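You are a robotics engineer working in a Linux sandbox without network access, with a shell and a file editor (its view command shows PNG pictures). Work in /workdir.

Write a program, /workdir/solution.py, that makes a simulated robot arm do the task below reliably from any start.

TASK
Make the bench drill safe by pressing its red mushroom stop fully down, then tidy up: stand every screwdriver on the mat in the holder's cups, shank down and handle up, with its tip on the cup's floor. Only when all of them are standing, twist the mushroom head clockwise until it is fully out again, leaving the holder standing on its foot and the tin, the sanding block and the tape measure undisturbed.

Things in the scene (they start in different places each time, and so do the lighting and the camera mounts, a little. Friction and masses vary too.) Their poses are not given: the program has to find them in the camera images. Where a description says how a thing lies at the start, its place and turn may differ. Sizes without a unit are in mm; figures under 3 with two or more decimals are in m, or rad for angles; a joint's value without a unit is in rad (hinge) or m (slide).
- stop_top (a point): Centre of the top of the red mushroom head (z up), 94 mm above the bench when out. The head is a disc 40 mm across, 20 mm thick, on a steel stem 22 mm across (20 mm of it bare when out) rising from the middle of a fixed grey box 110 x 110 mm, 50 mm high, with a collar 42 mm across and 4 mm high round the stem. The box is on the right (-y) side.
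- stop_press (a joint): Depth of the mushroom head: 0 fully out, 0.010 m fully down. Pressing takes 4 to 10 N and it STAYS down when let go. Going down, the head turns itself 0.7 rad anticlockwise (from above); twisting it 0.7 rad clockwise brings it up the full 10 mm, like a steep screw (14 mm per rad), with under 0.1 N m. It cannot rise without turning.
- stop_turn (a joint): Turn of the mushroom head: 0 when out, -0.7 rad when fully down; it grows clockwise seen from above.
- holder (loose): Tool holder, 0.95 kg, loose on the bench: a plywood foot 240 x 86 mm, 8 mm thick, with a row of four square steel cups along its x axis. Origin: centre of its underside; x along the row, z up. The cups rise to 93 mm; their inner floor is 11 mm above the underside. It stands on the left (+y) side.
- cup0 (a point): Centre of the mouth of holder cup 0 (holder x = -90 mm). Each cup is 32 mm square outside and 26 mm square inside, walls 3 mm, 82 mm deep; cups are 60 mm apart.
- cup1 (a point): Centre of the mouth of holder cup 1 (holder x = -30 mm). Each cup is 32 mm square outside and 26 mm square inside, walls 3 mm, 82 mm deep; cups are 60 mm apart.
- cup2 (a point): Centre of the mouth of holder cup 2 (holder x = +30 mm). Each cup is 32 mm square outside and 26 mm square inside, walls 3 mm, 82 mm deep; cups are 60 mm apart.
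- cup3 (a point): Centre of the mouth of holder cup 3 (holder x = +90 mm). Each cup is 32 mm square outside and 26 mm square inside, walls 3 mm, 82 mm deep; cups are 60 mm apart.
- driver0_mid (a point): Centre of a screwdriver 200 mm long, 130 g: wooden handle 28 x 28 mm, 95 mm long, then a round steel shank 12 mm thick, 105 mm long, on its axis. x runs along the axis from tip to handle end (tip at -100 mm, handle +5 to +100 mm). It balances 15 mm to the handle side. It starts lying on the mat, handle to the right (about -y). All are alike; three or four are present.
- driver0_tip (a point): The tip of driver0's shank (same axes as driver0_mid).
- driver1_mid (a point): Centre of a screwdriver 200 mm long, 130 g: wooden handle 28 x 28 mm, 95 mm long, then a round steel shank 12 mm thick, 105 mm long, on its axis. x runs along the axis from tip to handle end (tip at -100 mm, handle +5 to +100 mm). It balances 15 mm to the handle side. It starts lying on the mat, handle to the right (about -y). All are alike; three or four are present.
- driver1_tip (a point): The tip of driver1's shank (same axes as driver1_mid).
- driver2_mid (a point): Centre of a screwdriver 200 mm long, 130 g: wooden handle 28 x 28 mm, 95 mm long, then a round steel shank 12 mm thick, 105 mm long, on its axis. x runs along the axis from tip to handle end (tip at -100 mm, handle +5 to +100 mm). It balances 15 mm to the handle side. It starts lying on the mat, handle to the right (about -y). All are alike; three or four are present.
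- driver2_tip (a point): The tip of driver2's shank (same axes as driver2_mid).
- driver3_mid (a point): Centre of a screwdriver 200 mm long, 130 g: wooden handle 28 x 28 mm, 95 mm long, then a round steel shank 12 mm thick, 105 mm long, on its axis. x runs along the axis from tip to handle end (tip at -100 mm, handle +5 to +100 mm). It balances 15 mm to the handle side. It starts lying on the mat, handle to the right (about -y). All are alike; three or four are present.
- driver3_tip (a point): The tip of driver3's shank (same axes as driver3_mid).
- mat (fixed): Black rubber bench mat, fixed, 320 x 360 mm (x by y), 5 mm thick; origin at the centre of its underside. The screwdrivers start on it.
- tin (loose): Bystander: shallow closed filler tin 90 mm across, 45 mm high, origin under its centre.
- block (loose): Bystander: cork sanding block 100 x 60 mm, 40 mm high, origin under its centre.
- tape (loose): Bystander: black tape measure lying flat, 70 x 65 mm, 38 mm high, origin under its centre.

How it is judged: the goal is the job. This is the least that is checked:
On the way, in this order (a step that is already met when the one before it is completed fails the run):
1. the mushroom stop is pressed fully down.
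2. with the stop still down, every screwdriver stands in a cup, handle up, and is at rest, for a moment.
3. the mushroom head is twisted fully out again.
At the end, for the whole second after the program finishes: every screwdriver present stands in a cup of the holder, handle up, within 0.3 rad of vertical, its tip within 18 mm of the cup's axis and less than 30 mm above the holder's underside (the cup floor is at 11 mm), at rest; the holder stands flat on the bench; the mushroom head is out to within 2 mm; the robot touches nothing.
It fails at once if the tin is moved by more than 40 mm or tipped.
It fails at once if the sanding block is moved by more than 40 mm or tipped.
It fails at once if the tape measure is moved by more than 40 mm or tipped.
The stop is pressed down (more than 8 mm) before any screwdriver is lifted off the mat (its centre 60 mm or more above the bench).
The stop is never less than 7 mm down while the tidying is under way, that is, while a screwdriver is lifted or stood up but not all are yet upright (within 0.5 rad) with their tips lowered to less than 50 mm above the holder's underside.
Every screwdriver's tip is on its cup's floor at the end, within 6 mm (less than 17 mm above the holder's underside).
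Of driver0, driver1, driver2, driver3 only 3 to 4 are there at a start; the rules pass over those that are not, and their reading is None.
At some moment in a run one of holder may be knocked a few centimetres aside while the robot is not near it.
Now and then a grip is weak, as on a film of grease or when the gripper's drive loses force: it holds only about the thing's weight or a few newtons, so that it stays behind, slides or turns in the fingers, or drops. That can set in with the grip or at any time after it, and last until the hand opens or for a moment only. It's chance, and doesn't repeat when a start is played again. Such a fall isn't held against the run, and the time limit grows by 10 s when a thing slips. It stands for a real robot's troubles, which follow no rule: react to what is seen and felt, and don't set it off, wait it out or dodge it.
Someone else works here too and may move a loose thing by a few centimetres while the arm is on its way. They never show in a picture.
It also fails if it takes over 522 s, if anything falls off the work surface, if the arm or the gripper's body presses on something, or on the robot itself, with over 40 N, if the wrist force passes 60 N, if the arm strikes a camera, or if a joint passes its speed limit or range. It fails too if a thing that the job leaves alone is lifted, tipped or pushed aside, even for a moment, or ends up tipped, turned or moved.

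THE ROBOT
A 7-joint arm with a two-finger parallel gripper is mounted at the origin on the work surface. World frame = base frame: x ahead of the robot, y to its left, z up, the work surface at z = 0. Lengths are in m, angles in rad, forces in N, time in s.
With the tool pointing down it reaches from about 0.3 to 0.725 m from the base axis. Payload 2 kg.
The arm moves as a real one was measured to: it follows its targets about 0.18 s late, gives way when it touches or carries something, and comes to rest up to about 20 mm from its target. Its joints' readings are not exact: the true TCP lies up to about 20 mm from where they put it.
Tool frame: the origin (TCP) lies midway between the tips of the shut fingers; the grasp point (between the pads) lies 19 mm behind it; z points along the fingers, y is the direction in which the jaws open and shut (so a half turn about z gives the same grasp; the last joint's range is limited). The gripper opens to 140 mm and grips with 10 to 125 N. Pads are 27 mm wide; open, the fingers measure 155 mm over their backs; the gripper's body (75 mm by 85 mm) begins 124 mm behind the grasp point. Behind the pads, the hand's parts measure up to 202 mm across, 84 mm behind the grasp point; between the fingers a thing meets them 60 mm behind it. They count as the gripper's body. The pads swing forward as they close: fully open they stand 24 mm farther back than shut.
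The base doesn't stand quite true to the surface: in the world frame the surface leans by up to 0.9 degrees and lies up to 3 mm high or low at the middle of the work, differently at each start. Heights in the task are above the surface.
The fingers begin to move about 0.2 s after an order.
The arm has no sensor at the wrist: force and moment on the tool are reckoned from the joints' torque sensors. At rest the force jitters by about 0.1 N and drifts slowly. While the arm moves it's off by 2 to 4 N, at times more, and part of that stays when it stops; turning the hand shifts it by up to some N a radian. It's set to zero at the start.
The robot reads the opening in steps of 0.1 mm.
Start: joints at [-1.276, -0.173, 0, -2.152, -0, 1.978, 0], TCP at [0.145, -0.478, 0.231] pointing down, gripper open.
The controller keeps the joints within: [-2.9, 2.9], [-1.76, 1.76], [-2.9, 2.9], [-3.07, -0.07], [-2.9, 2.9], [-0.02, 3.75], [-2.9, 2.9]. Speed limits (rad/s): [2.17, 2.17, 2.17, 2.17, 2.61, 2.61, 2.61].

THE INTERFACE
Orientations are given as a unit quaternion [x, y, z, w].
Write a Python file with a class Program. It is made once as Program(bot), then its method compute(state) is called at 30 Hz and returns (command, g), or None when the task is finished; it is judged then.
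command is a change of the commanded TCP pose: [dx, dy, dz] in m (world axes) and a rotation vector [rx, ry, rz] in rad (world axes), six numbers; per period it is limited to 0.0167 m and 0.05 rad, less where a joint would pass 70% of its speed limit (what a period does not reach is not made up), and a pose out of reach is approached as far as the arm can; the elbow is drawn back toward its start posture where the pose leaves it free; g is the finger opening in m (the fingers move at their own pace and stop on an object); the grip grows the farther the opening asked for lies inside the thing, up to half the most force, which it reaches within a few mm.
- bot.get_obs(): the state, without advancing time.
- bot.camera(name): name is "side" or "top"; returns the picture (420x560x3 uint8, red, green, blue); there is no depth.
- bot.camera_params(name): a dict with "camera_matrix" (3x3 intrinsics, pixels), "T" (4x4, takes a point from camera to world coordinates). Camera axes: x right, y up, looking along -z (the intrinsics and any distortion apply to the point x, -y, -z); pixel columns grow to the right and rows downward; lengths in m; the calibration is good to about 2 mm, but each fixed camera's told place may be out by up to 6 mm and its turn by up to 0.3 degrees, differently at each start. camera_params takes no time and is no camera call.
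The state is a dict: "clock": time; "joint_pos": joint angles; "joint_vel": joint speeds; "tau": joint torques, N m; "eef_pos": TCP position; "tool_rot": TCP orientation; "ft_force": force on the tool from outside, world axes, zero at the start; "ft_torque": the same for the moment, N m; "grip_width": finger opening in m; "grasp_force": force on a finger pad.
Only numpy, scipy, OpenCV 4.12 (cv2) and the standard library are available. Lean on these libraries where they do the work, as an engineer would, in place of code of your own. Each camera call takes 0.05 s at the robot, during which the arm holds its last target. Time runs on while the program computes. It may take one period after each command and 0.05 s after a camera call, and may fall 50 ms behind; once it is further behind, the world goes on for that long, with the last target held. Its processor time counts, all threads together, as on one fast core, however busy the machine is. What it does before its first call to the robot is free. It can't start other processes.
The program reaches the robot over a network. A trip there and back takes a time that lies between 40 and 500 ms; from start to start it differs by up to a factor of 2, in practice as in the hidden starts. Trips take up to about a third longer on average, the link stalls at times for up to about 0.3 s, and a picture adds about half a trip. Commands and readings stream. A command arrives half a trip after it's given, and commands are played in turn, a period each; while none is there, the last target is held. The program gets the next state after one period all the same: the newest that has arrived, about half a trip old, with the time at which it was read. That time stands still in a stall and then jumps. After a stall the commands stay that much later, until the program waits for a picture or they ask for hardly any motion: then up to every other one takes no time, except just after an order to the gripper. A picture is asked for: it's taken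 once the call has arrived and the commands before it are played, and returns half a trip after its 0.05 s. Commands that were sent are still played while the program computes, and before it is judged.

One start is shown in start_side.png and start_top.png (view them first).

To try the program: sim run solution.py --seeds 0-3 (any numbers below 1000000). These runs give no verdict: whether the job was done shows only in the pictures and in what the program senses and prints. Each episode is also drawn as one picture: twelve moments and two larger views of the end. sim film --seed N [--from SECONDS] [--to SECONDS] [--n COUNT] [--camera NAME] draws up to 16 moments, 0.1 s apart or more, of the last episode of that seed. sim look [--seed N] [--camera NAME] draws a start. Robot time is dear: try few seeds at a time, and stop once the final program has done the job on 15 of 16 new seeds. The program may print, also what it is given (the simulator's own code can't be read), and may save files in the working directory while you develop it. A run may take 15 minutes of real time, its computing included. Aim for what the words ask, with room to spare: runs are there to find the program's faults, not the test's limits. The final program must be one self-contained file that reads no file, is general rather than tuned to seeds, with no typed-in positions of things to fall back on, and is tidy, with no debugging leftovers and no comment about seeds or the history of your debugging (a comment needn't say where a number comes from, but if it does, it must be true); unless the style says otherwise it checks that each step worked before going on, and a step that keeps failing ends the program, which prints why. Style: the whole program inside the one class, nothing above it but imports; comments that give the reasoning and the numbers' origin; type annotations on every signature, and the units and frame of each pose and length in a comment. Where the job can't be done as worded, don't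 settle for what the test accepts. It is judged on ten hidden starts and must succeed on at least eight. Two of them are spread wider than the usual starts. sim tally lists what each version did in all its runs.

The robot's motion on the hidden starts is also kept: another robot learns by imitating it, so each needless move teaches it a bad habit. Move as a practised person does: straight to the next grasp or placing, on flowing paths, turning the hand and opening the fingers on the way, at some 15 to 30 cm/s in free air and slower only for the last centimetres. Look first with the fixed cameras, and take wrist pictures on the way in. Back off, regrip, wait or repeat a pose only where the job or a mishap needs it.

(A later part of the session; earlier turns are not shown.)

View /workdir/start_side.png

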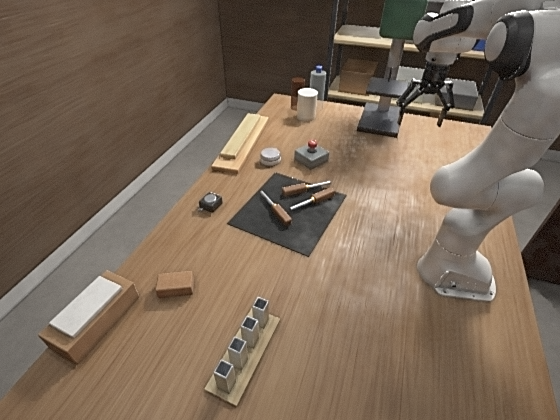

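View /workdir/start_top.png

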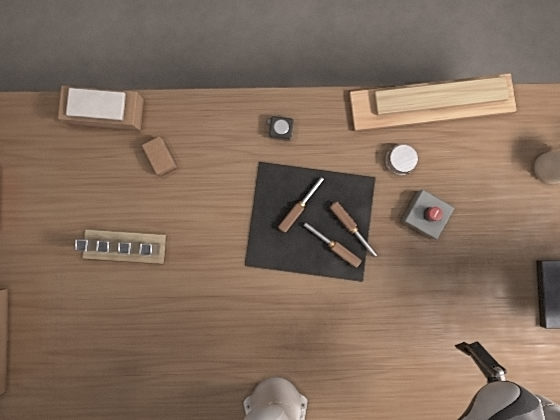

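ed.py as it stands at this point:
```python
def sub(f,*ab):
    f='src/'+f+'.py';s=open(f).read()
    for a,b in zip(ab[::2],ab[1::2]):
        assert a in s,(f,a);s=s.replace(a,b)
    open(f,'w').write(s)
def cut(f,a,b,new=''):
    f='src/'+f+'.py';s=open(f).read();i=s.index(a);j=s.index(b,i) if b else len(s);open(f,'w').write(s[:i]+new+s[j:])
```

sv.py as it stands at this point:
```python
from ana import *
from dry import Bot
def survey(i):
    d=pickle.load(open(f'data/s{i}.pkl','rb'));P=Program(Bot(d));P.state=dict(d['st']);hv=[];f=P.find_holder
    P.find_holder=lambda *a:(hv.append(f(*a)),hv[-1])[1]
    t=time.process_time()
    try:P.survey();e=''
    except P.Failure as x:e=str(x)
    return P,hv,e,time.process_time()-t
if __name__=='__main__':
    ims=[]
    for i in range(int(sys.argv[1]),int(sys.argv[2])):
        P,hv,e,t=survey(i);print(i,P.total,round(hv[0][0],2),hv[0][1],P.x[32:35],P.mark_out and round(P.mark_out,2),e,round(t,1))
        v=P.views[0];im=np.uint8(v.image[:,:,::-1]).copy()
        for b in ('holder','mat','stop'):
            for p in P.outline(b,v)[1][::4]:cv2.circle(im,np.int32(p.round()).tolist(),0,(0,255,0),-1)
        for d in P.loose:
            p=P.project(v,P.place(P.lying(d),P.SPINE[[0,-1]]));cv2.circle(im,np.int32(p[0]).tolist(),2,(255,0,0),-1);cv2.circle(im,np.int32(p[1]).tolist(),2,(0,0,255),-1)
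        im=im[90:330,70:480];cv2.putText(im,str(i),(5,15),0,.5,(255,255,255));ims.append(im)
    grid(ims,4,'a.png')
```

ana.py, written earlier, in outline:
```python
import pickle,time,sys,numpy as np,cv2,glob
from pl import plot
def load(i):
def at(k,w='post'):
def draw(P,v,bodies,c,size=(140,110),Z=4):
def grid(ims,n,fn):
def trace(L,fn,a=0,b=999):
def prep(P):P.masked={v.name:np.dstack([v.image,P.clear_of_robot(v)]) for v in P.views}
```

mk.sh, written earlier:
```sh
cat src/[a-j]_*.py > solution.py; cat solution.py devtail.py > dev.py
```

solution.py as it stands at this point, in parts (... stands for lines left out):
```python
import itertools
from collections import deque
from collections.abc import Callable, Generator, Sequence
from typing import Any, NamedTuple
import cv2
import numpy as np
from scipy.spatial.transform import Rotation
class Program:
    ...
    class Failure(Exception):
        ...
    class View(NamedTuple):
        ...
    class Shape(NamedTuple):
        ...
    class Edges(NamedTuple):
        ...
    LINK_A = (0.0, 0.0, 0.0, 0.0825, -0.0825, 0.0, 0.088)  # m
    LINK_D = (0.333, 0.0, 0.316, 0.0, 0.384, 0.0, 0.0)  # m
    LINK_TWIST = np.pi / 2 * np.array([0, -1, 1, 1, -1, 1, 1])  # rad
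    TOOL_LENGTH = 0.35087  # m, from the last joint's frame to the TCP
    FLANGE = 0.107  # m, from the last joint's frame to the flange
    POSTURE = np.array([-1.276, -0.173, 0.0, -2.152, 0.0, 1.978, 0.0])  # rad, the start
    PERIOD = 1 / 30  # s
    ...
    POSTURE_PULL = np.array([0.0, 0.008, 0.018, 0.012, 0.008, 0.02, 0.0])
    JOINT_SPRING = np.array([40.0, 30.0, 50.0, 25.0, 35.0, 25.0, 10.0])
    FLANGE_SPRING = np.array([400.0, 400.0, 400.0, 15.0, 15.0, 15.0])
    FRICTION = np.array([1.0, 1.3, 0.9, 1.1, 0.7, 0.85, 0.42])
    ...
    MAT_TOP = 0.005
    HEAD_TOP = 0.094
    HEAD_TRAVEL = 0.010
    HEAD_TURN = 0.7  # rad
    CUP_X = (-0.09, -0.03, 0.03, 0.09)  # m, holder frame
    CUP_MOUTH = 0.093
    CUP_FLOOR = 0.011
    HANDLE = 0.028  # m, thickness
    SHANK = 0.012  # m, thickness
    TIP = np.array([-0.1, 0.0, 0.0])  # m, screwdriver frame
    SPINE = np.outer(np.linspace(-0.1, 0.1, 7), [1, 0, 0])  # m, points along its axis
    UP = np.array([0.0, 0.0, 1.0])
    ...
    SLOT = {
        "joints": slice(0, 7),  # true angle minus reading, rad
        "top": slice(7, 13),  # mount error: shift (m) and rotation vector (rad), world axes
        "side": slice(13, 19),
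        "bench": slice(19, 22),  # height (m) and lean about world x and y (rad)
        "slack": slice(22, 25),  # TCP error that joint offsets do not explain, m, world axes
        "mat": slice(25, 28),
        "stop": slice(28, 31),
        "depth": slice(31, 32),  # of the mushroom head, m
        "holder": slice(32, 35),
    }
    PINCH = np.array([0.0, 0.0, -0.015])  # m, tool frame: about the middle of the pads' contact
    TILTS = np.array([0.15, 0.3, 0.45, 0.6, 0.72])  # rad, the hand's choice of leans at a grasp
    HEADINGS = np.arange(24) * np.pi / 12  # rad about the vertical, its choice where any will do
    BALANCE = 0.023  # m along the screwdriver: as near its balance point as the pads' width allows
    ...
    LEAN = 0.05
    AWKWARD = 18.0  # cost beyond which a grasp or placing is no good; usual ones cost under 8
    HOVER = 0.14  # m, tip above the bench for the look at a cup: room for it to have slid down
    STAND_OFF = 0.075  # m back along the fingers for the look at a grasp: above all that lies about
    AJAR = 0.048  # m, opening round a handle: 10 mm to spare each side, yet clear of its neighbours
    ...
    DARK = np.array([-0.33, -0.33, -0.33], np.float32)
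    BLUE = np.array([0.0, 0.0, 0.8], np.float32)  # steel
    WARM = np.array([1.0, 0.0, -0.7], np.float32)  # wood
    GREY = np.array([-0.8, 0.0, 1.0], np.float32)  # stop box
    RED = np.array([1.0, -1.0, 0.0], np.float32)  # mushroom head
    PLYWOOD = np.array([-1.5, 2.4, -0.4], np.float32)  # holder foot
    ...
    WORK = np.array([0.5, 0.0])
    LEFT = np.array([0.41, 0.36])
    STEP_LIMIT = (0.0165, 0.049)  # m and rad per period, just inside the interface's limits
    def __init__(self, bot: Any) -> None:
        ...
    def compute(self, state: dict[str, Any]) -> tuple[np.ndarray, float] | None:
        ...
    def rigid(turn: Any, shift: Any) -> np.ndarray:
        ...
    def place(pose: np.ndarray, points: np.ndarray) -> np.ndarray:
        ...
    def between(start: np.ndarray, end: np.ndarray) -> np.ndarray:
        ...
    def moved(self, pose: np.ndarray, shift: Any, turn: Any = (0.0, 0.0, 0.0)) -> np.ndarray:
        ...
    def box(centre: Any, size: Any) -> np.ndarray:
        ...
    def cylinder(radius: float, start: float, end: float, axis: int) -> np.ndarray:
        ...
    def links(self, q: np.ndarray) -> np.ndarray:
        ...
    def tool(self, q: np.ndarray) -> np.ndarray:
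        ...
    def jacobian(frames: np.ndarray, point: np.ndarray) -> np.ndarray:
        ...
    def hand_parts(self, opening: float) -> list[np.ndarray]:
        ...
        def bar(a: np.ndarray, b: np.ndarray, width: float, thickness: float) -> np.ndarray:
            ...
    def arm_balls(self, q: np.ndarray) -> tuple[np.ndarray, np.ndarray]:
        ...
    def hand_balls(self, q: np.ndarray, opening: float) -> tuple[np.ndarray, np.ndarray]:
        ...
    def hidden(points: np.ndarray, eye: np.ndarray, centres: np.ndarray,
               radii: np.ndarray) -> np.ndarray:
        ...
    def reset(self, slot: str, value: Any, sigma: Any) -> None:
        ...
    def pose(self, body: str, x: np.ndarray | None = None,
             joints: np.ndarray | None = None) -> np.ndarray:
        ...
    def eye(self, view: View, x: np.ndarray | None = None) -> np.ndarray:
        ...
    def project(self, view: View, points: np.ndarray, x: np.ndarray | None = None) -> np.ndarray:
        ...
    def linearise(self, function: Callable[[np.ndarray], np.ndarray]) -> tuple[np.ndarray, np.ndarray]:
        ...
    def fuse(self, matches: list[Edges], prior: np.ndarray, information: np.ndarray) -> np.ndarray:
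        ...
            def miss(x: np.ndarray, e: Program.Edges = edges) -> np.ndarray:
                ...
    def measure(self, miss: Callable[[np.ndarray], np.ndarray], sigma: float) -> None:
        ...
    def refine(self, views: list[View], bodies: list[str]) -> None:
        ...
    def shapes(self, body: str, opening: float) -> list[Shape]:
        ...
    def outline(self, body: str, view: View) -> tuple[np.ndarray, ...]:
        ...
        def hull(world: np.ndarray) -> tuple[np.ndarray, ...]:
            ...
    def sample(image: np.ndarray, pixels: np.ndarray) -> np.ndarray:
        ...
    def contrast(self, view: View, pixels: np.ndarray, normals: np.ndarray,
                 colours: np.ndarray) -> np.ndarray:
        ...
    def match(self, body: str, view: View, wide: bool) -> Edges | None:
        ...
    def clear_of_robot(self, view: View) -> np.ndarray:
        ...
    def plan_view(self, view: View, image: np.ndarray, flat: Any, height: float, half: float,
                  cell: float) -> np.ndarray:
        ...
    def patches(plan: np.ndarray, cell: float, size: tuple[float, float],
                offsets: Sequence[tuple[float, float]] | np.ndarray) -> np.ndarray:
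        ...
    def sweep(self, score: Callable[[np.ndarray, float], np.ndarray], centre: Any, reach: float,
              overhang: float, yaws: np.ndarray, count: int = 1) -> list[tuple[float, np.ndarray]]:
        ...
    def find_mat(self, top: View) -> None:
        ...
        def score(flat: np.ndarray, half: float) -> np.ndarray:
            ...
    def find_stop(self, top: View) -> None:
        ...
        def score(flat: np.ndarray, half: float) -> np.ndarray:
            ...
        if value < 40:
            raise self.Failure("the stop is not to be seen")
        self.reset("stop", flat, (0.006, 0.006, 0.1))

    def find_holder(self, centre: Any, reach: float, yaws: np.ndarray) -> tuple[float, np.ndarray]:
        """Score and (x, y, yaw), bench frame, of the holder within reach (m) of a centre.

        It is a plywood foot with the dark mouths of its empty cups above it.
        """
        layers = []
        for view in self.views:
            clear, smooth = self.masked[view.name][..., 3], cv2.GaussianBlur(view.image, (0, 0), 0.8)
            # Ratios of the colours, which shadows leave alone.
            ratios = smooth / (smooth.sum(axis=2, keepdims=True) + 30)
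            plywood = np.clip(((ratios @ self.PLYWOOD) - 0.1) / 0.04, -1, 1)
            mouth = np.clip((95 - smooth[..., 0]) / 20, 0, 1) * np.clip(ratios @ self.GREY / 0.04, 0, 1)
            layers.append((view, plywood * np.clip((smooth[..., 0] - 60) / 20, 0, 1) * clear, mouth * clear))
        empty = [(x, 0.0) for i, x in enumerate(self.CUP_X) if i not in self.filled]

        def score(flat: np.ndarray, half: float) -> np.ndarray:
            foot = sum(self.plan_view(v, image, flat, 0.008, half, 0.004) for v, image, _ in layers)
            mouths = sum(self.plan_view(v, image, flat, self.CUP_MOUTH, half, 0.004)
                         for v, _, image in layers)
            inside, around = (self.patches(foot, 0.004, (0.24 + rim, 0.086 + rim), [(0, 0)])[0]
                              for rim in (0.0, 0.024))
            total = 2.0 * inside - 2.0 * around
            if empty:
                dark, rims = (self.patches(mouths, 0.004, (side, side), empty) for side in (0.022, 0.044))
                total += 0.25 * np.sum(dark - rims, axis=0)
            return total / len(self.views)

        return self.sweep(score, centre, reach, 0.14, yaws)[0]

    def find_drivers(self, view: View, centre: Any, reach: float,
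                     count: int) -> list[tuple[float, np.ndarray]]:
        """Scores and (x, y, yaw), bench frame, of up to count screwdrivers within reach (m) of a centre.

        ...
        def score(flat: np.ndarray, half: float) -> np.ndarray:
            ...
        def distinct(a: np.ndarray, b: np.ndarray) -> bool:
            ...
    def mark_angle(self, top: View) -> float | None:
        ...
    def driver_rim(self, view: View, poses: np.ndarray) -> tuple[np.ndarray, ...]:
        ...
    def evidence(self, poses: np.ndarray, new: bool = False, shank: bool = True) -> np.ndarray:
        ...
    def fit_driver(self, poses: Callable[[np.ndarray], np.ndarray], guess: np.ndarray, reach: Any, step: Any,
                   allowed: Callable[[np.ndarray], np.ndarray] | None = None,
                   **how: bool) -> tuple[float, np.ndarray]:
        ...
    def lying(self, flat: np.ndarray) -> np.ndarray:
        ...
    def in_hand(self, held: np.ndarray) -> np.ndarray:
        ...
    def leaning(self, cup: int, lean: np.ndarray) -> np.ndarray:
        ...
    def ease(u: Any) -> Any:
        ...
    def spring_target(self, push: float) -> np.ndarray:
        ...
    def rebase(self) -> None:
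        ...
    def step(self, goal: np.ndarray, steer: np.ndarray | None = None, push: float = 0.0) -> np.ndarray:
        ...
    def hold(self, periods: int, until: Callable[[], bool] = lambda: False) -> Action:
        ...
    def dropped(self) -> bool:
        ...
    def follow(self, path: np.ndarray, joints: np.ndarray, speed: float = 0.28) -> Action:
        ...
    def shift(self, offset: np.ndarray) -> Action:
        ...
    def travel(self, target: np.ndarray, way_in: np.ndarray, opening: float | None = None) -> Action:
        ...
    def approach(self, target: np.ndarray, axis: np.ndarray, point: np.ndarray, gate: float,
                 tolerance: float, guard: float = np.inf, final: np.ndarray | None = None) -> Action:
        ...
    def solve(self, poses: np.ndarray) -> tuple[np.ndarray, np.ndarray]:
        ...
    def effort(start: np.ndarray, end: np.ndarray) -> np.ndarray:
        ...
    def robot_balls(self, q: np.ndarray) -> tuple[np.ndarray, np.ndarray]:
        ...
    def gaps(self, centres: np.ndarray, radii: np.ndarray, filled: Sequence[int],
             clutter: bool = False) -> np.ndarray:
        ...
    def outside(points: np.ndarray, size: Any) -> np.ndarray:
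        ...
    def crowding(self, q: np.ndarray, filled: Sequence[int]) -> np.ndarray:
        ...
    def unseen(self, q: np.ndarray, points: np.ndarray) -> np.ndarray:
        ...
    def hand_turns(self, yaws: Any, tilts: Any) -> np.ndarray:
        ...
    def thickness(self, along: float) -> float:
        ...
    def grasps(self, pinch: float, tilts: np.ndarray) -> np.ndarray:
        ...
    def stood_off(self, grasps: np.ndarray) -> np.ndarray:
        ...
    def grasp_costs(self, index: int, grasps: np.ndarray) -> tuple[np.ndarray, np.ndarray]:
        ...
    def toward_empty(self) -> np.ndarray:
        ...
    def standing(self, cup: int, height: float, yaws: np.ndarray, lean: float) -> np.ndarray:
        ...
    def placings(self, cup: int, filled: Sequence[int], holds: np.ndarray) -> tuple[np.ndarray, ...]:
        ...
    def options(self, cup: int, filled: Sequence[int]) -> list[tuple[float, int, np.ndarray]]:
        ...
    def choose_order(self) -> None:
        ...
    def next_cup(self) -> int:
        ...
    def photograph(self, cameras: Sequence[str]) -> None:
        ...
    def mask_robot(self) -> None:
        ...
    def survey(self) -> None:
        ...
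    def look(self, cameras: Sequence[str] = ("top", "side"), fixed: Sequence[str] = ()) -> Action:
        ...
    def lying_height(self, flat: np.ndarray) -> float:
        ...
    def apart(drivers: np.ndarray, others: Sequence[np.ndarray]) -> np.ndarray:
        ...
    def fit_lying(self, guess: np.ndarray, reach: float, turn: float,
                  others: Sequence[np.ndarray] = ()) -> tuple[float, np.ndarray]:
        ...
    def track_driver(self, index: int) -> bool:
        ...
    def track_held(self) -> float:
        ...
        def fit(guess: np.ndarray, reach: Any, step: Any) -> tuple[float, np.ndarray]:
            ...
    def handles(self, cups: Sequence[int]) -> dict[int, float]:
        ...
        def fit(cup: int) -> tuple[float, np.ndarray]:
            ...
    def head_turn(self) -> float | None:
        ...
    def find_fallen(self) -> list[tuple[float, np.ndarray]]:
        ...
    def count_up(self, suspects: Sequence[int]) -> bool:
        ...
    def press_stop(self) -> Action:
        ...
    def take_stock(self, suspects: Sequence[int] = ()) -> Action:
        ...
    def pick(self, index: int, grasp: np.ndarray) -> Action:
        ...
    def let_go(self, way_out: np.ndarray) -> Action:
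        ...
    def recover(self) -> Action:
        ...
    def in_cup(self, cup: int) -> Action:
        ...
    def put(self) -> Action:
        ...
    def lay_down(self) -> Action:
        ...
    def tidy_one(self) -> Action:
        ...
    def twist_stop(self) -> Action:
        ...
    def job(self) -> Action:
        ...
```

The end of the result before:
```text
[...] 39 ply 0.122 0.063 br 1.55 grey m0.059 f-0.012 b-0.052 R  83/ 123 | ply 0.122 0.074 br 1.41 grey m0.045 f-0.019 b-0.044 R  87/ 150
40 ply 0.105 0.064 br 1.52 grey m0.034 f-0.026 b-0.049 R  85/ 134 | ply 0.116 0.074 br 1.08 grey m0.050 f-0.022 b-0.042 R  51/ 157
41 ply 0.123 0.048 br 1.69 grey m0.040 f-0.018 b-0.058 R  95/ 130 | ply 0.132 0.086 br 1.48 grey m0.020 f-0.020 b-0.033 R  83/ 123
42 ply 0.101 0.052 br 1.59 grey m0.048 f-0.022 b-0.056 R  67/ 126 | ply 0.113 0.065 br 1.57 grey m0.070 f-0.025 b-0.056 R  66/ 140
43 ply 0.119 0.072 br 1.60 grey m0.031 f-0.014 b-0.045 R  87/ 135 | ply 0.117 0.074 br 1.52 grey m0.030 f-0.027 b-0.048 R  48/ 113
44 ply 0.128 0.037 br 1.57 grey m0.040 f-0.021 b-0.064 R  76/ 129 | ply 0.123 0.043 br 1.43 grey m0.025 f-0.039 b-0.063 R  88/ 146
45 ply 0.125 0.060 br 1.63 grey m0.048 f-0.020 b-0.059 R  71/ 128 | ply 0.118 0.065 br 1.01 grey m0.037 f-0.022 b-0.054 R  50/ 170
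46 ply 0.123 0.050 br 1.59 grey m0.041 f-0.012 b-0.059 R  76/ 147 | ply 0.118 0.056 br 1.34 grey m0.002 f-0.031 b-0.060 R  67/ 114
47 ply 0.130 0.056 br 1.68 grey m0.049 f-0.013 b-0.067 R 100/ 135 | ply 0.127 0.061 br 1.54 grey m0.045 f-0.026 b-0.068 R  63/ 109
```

```bash
cd /workdir && export OMP_NUM_THREADS=1 OPENBLAS_NUM_THREADS=1; cp solution.py sol_old.py; python3 - <<'E'
from ed import *
cut('f1_search','''        It is a plywood foot with''','''        return self.sweep(score, centre, reach, 0.14''','''        It is a foot of paler wood than the bench, with the grey mouths of its empty cups above it.
        """
        layers = []
        for view in self.views:
            clear, smooth = self.masked[view.name][..., 3], cv2.GaussianBlur(view.image, (0, 0), 0.8)
            # Ratios of the colours, which shadows leave alone. The foot lies 0.03 to 0.09 above the
            # bench in paleness; greyness is below -0.01 for any wood and about 0.04 for steel.
            ratios = smooth / (smooth.sum(axis=2, keepdims=True) + 30)
            pale, grey = ratios @ self.PLYWOOD, ratios @ self.GREY
            bench = np.median(self.plan_view(view, pale, (*self.LEFT, 0.0), 0.0, 0.2, 0.01))
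            foot = np.clip((pale - bench - 0.012) / 0.03, 0, 1) * np.clip((0.01 - grey) / 0.02, 0, 1)
            layers.append((view, foot * clear, np.clip(grey / 0.035, 0, 1) * clear))
        empty = np.array([(x, 0.0) for i, x in enumerate(self.CUP_X) if i not in self.filled])

        def score(flat: np.ndarray, half: float) -> np.ndarray:
            foot = sum(self.plan_view(v, image, flat, 0.008, half, 0.004) for v, image, _ in layers)
            inside, around = (self.patches(foot, 0.004, (0.24 + rim, 0.086 + rim), [(0, 0)])[0]
                              for rim in (0.0, 0.024))
            total = 4 * (inside - around)
            if len(empty):
                mouths = sum(self.plan_view(v, image, flat, self.CUP_MOUTH, half, 0.004)
                             for v, _, image in layers)
                middle, left, right = (self.patches(mouths, 0.004, (0.028, 0.028), empty + (0, aside))
                                       for aside in (0.0, 0.032, -0.032))
                total += 0.2 * np.sum(middle - np.maximum(left, right), axis=0)
            return total / len(self.views)

''')
E
sh mk.sh; cat > t16.py <<'E'
from sv import *
T=pickle.load(open('truth.pkl','rb'))
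for i in range(48):
    P,hv,e,t=survey(i);sw=P.sweep;keep=[]
    P.sweep=lambda sc,c,r,o,y:(keep.append(sw(sc,c,r,o,y,6)),keep[-1])[1]
    P.find_holder(P.LEFT,.38,np.arange(0,np.pi,.1));tr=T[i][32:35]
    far=[p for p in keep[0] if np.linalg.norm(p[1][:2]-tr[:2])>.12]
    alias=[p for p in keep[0] if np.linalg.norm(p[1][:2]-tr[:2])>.025]
    print(i,f'{hv[0][0]:.2f} alias {alias[0][0]:.2f} far {far[0][0]:.2f}',((hv[0][1]-tr)*1e3).round(),((P.x[32:35]-tr)*1e3).round(1),e,round(t,1))
E
python3 t16.py
cat > t17.py <<'E'
from ana import *
import importlib.util
sp=importlib.util.spec_from_file_location('o','sol_old.py');O=importlib.util.module_from_spec(sp);sp.loader.exec_module(O)
R=[]
for i in range(1,len(RUNS)):
    if '2590.515' in RUNS[i]:continue
    L,K=load(i)
    for j,k in enumerate(K[1:]):
        if 'post' not in k:continue
        P=at(k);tr=P.x[32:35].copy();n=sum(len(P.outline("holder", view)[0]) for view in P.views)
        if n<=80:continue
        a=P.find_holder(tr+[.01,-.007,0],.09,tr[2]+.03+np.arange(-5,6)*.08);b=O.Program.find_holder(P,tr+[.01,-.007,0],.09,tr[2]+.03+np.arange(-5,6)*.08)
        ea,eb=(np.linalg.norm(x[1][:2]-tr[:2])*1e3 for x in (a,b));R.append((a[0],b[0],ea,eb,abs(a[1][2]-tr[2]),abs(b[1][2]-tr[2])))
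        if ea>9 or a[0]<.25 or R[-1][4]>.06:print(i,j+1,''.join(v.name[0] for v in P.views),len(P.filled),n,np.round(R[-1],2))
print(len(R));print(np.percentile(R,[0,5,50,95,100],axis=0))
E
python3 t17.py
```

```text
0 1.43 alias 0.98 far 0.60 [-1.  2. 34.] [0. 0. 0.]  1.3
1 1.07 alias 0.68 far 0.40 [  1.  -0. -11.] [0. 0. 0.]  1.2
2 1.30 alias 0.89 far 0.33 [ 1. -0. 46.] [0. 0. 0.]  1.2
3 1.03 alias 0.83 far 0.55 [ -1.   6. -41.] [0. 0. 0.]  1.7
4 1.19 alias 0.83 far 0.56 [ 2. -1. 46.] [0. 0. 0.]  1.1
5 1.26 alias 0.80 far 0.25 [ 0.  2. 40.] [0. 0. 0.]  1.2
6 1.24 alias 0.96 far 0.55 [-0. -0. -3.] [0. 0. 0.]  1.2
7 1.01 alias 0.90 far 0.61 [ 0.  4. 38.] [ 0.8 -0.  -0.1]  1.8
8 1.32 alias 0.94 far 0.55 [ 1.  4. -5.] [0. 0. 0.]  1.1
9 1.40 alias 0.93 far 0.31 [ 1.  2. 48.] [ 0.7 -0.  -0.1]  1.1
10 1.06 alias 0.71 far 0.26 [-1.  1. 13.] [0. 0. 0.]  1.2
11 1.12 alias 0.93 far 0.60 [  1.   1. -27.] [0. 0. 0.]  1.2
12 1.29 alias 0.95 far 0.25 [-1. -1. 41.] [-0.1 -0.1  0. ]  1.2
13 1.36 alias 0.97 far 0.65 [ 1. -0. 24.] [0. 0. 0.]  1.5
14 1.24 alias 0.91 far 0.45 [  3.   5. -17.] [0.2 0.5 0. ]  1.3
15 1.32 alias 0.88 far 0.31 [ -1.   4. -41.] [0. 0. 0.]  1.2
16 1.23 alias 0.90 far 0.61 [  0.   2. -43.] [-0.5  0.2  0.1]  1.0
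17 1.20 alias 0.83 far 0.55 [ -0.   2. -46.] [0. 0. 0.]  1.0
18 1.04 alias 0.81 far 0.43 [ -0.   4. -21.] [0. 0. 0.]  1.0
19 1.20 alias 0.83 far 0.43 [ -0.  -2. -29.] [0. 0. 0.]  1.0
20 1.11 alias 0.90 far 0.27 [-2.  3. 26.] [0. 0. 0.]  1.0
21 0.80 alias 0.64 far 0.36 [ -3.   5. -15.] [ 0.5  0.2 -0.2]  1.1
22 1.17 alias 0.83 far 0.56 [-1.  3. 53.] [0. 0. 0.]  1.1
23 1.34 alias 0.98 far 0.65 [0. 0. 6.] [0. 0. 0.]  1.1
24 1.19 alias 0.88 far 0.30 [ 2. -0. 35.] [0. 0. 0.]  1.1
25 1.17 alias 0.93 far 0.56 [-0.  1. 18.] [0. 0. 0.]  1.0
26 1.18 alias 0.86 far 0.32 [-2.  3. -5.] [0. 0. 0.]  1.0
27 1.09 alias 0.81 far 0.37 [ -3.   5. -32.] [-0.6  0.8  0.2]  1.1
28 1.28 alias 0.92 far 0.54 [ -2.   2. -48.] [0. 0. 0.]  1.1
29 1.23 alias 0.97 far 0.33 [ -4.   3. -30.] [-0.8  0.4  0.1]  1.0
30 0.92 alias 0.75 far 0.50 [-1.  2. 27.] [0.3 0.6 0. ]  1.0
31 0.96 alias 0.88 far 0.28 [ -1.   1. -13.] [-0.6 -0.3  0.1]  1.0
32 1.23 alias 0.88 far 0.52 [ -1.   3. -12.] [0. 0. 0.]  1.0
33 1.03 alias 0.75 far 0.46 [-2.  4. 23.] [0. 0. 0.]  1.0
34 0.78 alias 0.61 far 0.33 [ -1.   5. -27.] [0.4 0.4 0.1]  1.1
35 1.24 alias 0.96 far 0.64 [ -2.   1. -52.] [ 0.1  0.2 -0.9]  1.6
36 1.25 alias 0.94 far 0.35 [-0.  4. 26.] [0.3 0.4 0.1]  1.0
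37 1.12 alias 0.79 far 0.31 [ 2.  2. 26.] [ 0.2 -0.4  0.4]  1.1
38 0.98 alias 0.78 far 0.28 [ -2.   2. -32.] [ 0.4 -0.5  0. ]  1.0
39 1.24 alias 0.93 far 0.27 [-0.  1.  9.] [0. 0. 0.]  1.0
40 1.07 alias 0.92 far 0.43 [-3. -2. 39.] [-1.2 -1.4  1. ]  1.0
41 1.35 alias 0.85 far 0.34 [ 1.  0. -1.] [0. 0. 0.]  1.0
42 1.15 alias 0.88 far 0.49 [ -1.   3. -50.] [ 0.2  0.4 -0.7]  1.0
43 1.14 alias 0.80 far 0.54 [  1.   3. -23.] [0. 0. 0.]  0.9
44 1.15 alias 0.88 far 0.29 [ -3.   0. -14.] [-0.7 -0.2 -0.2]  1.1
45 1.00 alias 0.90 far 0.30 [ 1.  5. 44.] [0. 0. 0.]  1.4
46 0.82 alias 0.66 far 0.25 [  -0.    2. 3134.] [   0.6   -0.1 3141. ]  1.1
47 1.31 alias 0.93 far 0.28 [ -4.   5. -30.] [0. 0. 0.]  1.1
8 7 s 1 100 [ 0.75  0.46  9.85 13.04  0.03  0.11]
16 6 ts 1 187 [0.57 0.42 9.29 9.29 0.11 0.11]
20 9 t 1 127 [ 0.73  0.48 61.27  2.1   0.03  0.03]
261
[[ 0.284  0.201  0.436  0.429  0.03   0.03 ]
 [ 0.509  0.362  0.529  0.528  0.03   0.03 ]
 [ 0.871  0.664  2.455  2.269  0.03   0.03 ]
 [ 1.3    1.118  5.62   5.592  0.05   0.05 ]
 [ 1.492  1.251 61.266 14.699  0.11   0.11 ]]
```

```bash
cd /workdir && export OMP_NUM_THREADS=1 OPENBLAS_NUM_THREADS=1; cat > t18.py <<'E'
from ana import *
ims=[];R=[]
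for i in range(1,len(RUNS)):
    if '2590.515' in RUNS[i]:continue
    L,K=load(i)
    for j,k in enumerate(K[1:]):
        if 'post' not in k:continue
        P=at(k);tr=P.x[32:35].copy();n=sum(len(P.outline("holder", view)[0]) for view in P.views)
        if n<=80:continue
        sw=P.sweep;keep=[];P.sweep=lambda sc,c,r,o,y:(keep.append(sw(sc,c,r,o,y,4)),keep[-1])[1]
        P.find_holder(tr,.09,tr[2]+np.arange(-5,6)*.08)
        near=max(v for v,f in keep[0] if np.linalg.norm(f[:2]-tr[:2])<.015);al=max(v for v,f in keep[0] if np.linalg.norm(f[:2]-tr[:2])>.02)
        R.append(near-al)
        if near-al<.04:print(i,j+1,len(P.filled),n,round(near,2),round(al,2));ims.append(draw(P,P.views[0],['holder'],np.r_[tr[:2],.05],(130,120),3))
print(np.percentile(R,[1,5,10,50]));grid(ims,4,'a.png')
E
python3 t18.py
```

View /workdir/a.png

```text
4 9 1 94 0.61 0.57
17 9 1 108 0.47 0.46
17 15 3 221 0.61 0.59
17 16 3 125 0.6 0.57
20 9 1 127 0.71 0.72
[0.023 0.076 0.111 0.267]
```

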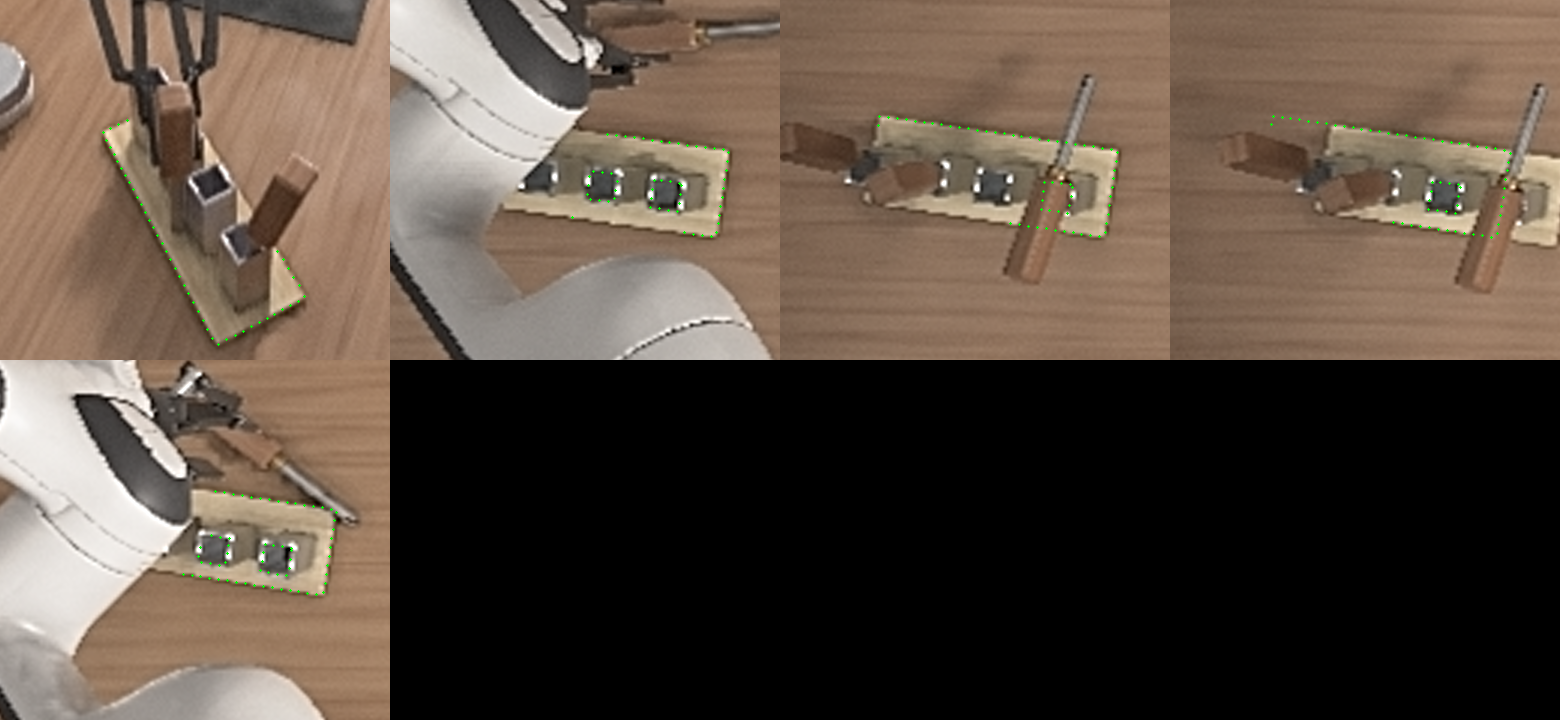

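```bash
cd /workdir && export OMP_NUM_THREADS=1 OPENBLAS_NUM_THREADS=1; python3 - <<'E'
from ed import *
sub('f1_search','''            foot = np.clip((pale - bench - 0.012) / 0.03, 0, 1) * np.clip((0.01 - grey) / 0.02, 0, 1)
''','''            foot = np.clip((pale - bench - 0.018) / 0.025, -0.4, 1) * np.clip((0.01 - grey) / 0.02, 0, 1)
''','total = 4 * (inside - around)','total = 3 * (inside - around) + 0.3 * inside')
E
sh mk.sh; python3 t18.py; python3 t17.py; python3 t16.py | awk '{print $1,$2,$4,$6}' | column -c 160
```

```text
17 16 3 125 0.75 0.78
20 9 1 127 0.89 0.85
[0.068 0.127 0.17  0.325]
8 7 s 1 100 [ 0.81  0.46  9.85 13.04  0.03  0.11]
16 6 ts 1 187 [0.72 0.42 9.29 9.29 0.11 0.11]
17 16 t 3 125 [ 0.77  0.55 61.57  3.35  0.03  0.05]
261
[[ 0.372  0.201  0.436  0.429  0.03   0.03 ]
 [ 0.637  0.362  0.529  0.528  0.03   0.03 ]
 [ 1.11   0.664  2.45   2.269  0.03   0.03 ]
 [ 1.596  1.118  5.622  5.592  0.05   0.05 ]
 [ 1.732  1.251 61.573 14.699  0.11   0.11 ]]
bash: column: command not found
Traceback (most recent call last):
  File "/workdir/t16.py", line 9, in <module>
    print(i,f'{hv[0][0]:.2f} alias {alias[0][0]:.2f} far {far[0][0]:.2f}',((hv[0][1]-tr)*1e3).round(),((P.x[32:35]-tr)*1e3).round(1),e,round(t,1))
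                                                          ~~~^^^
IndexError: list index out of range
```

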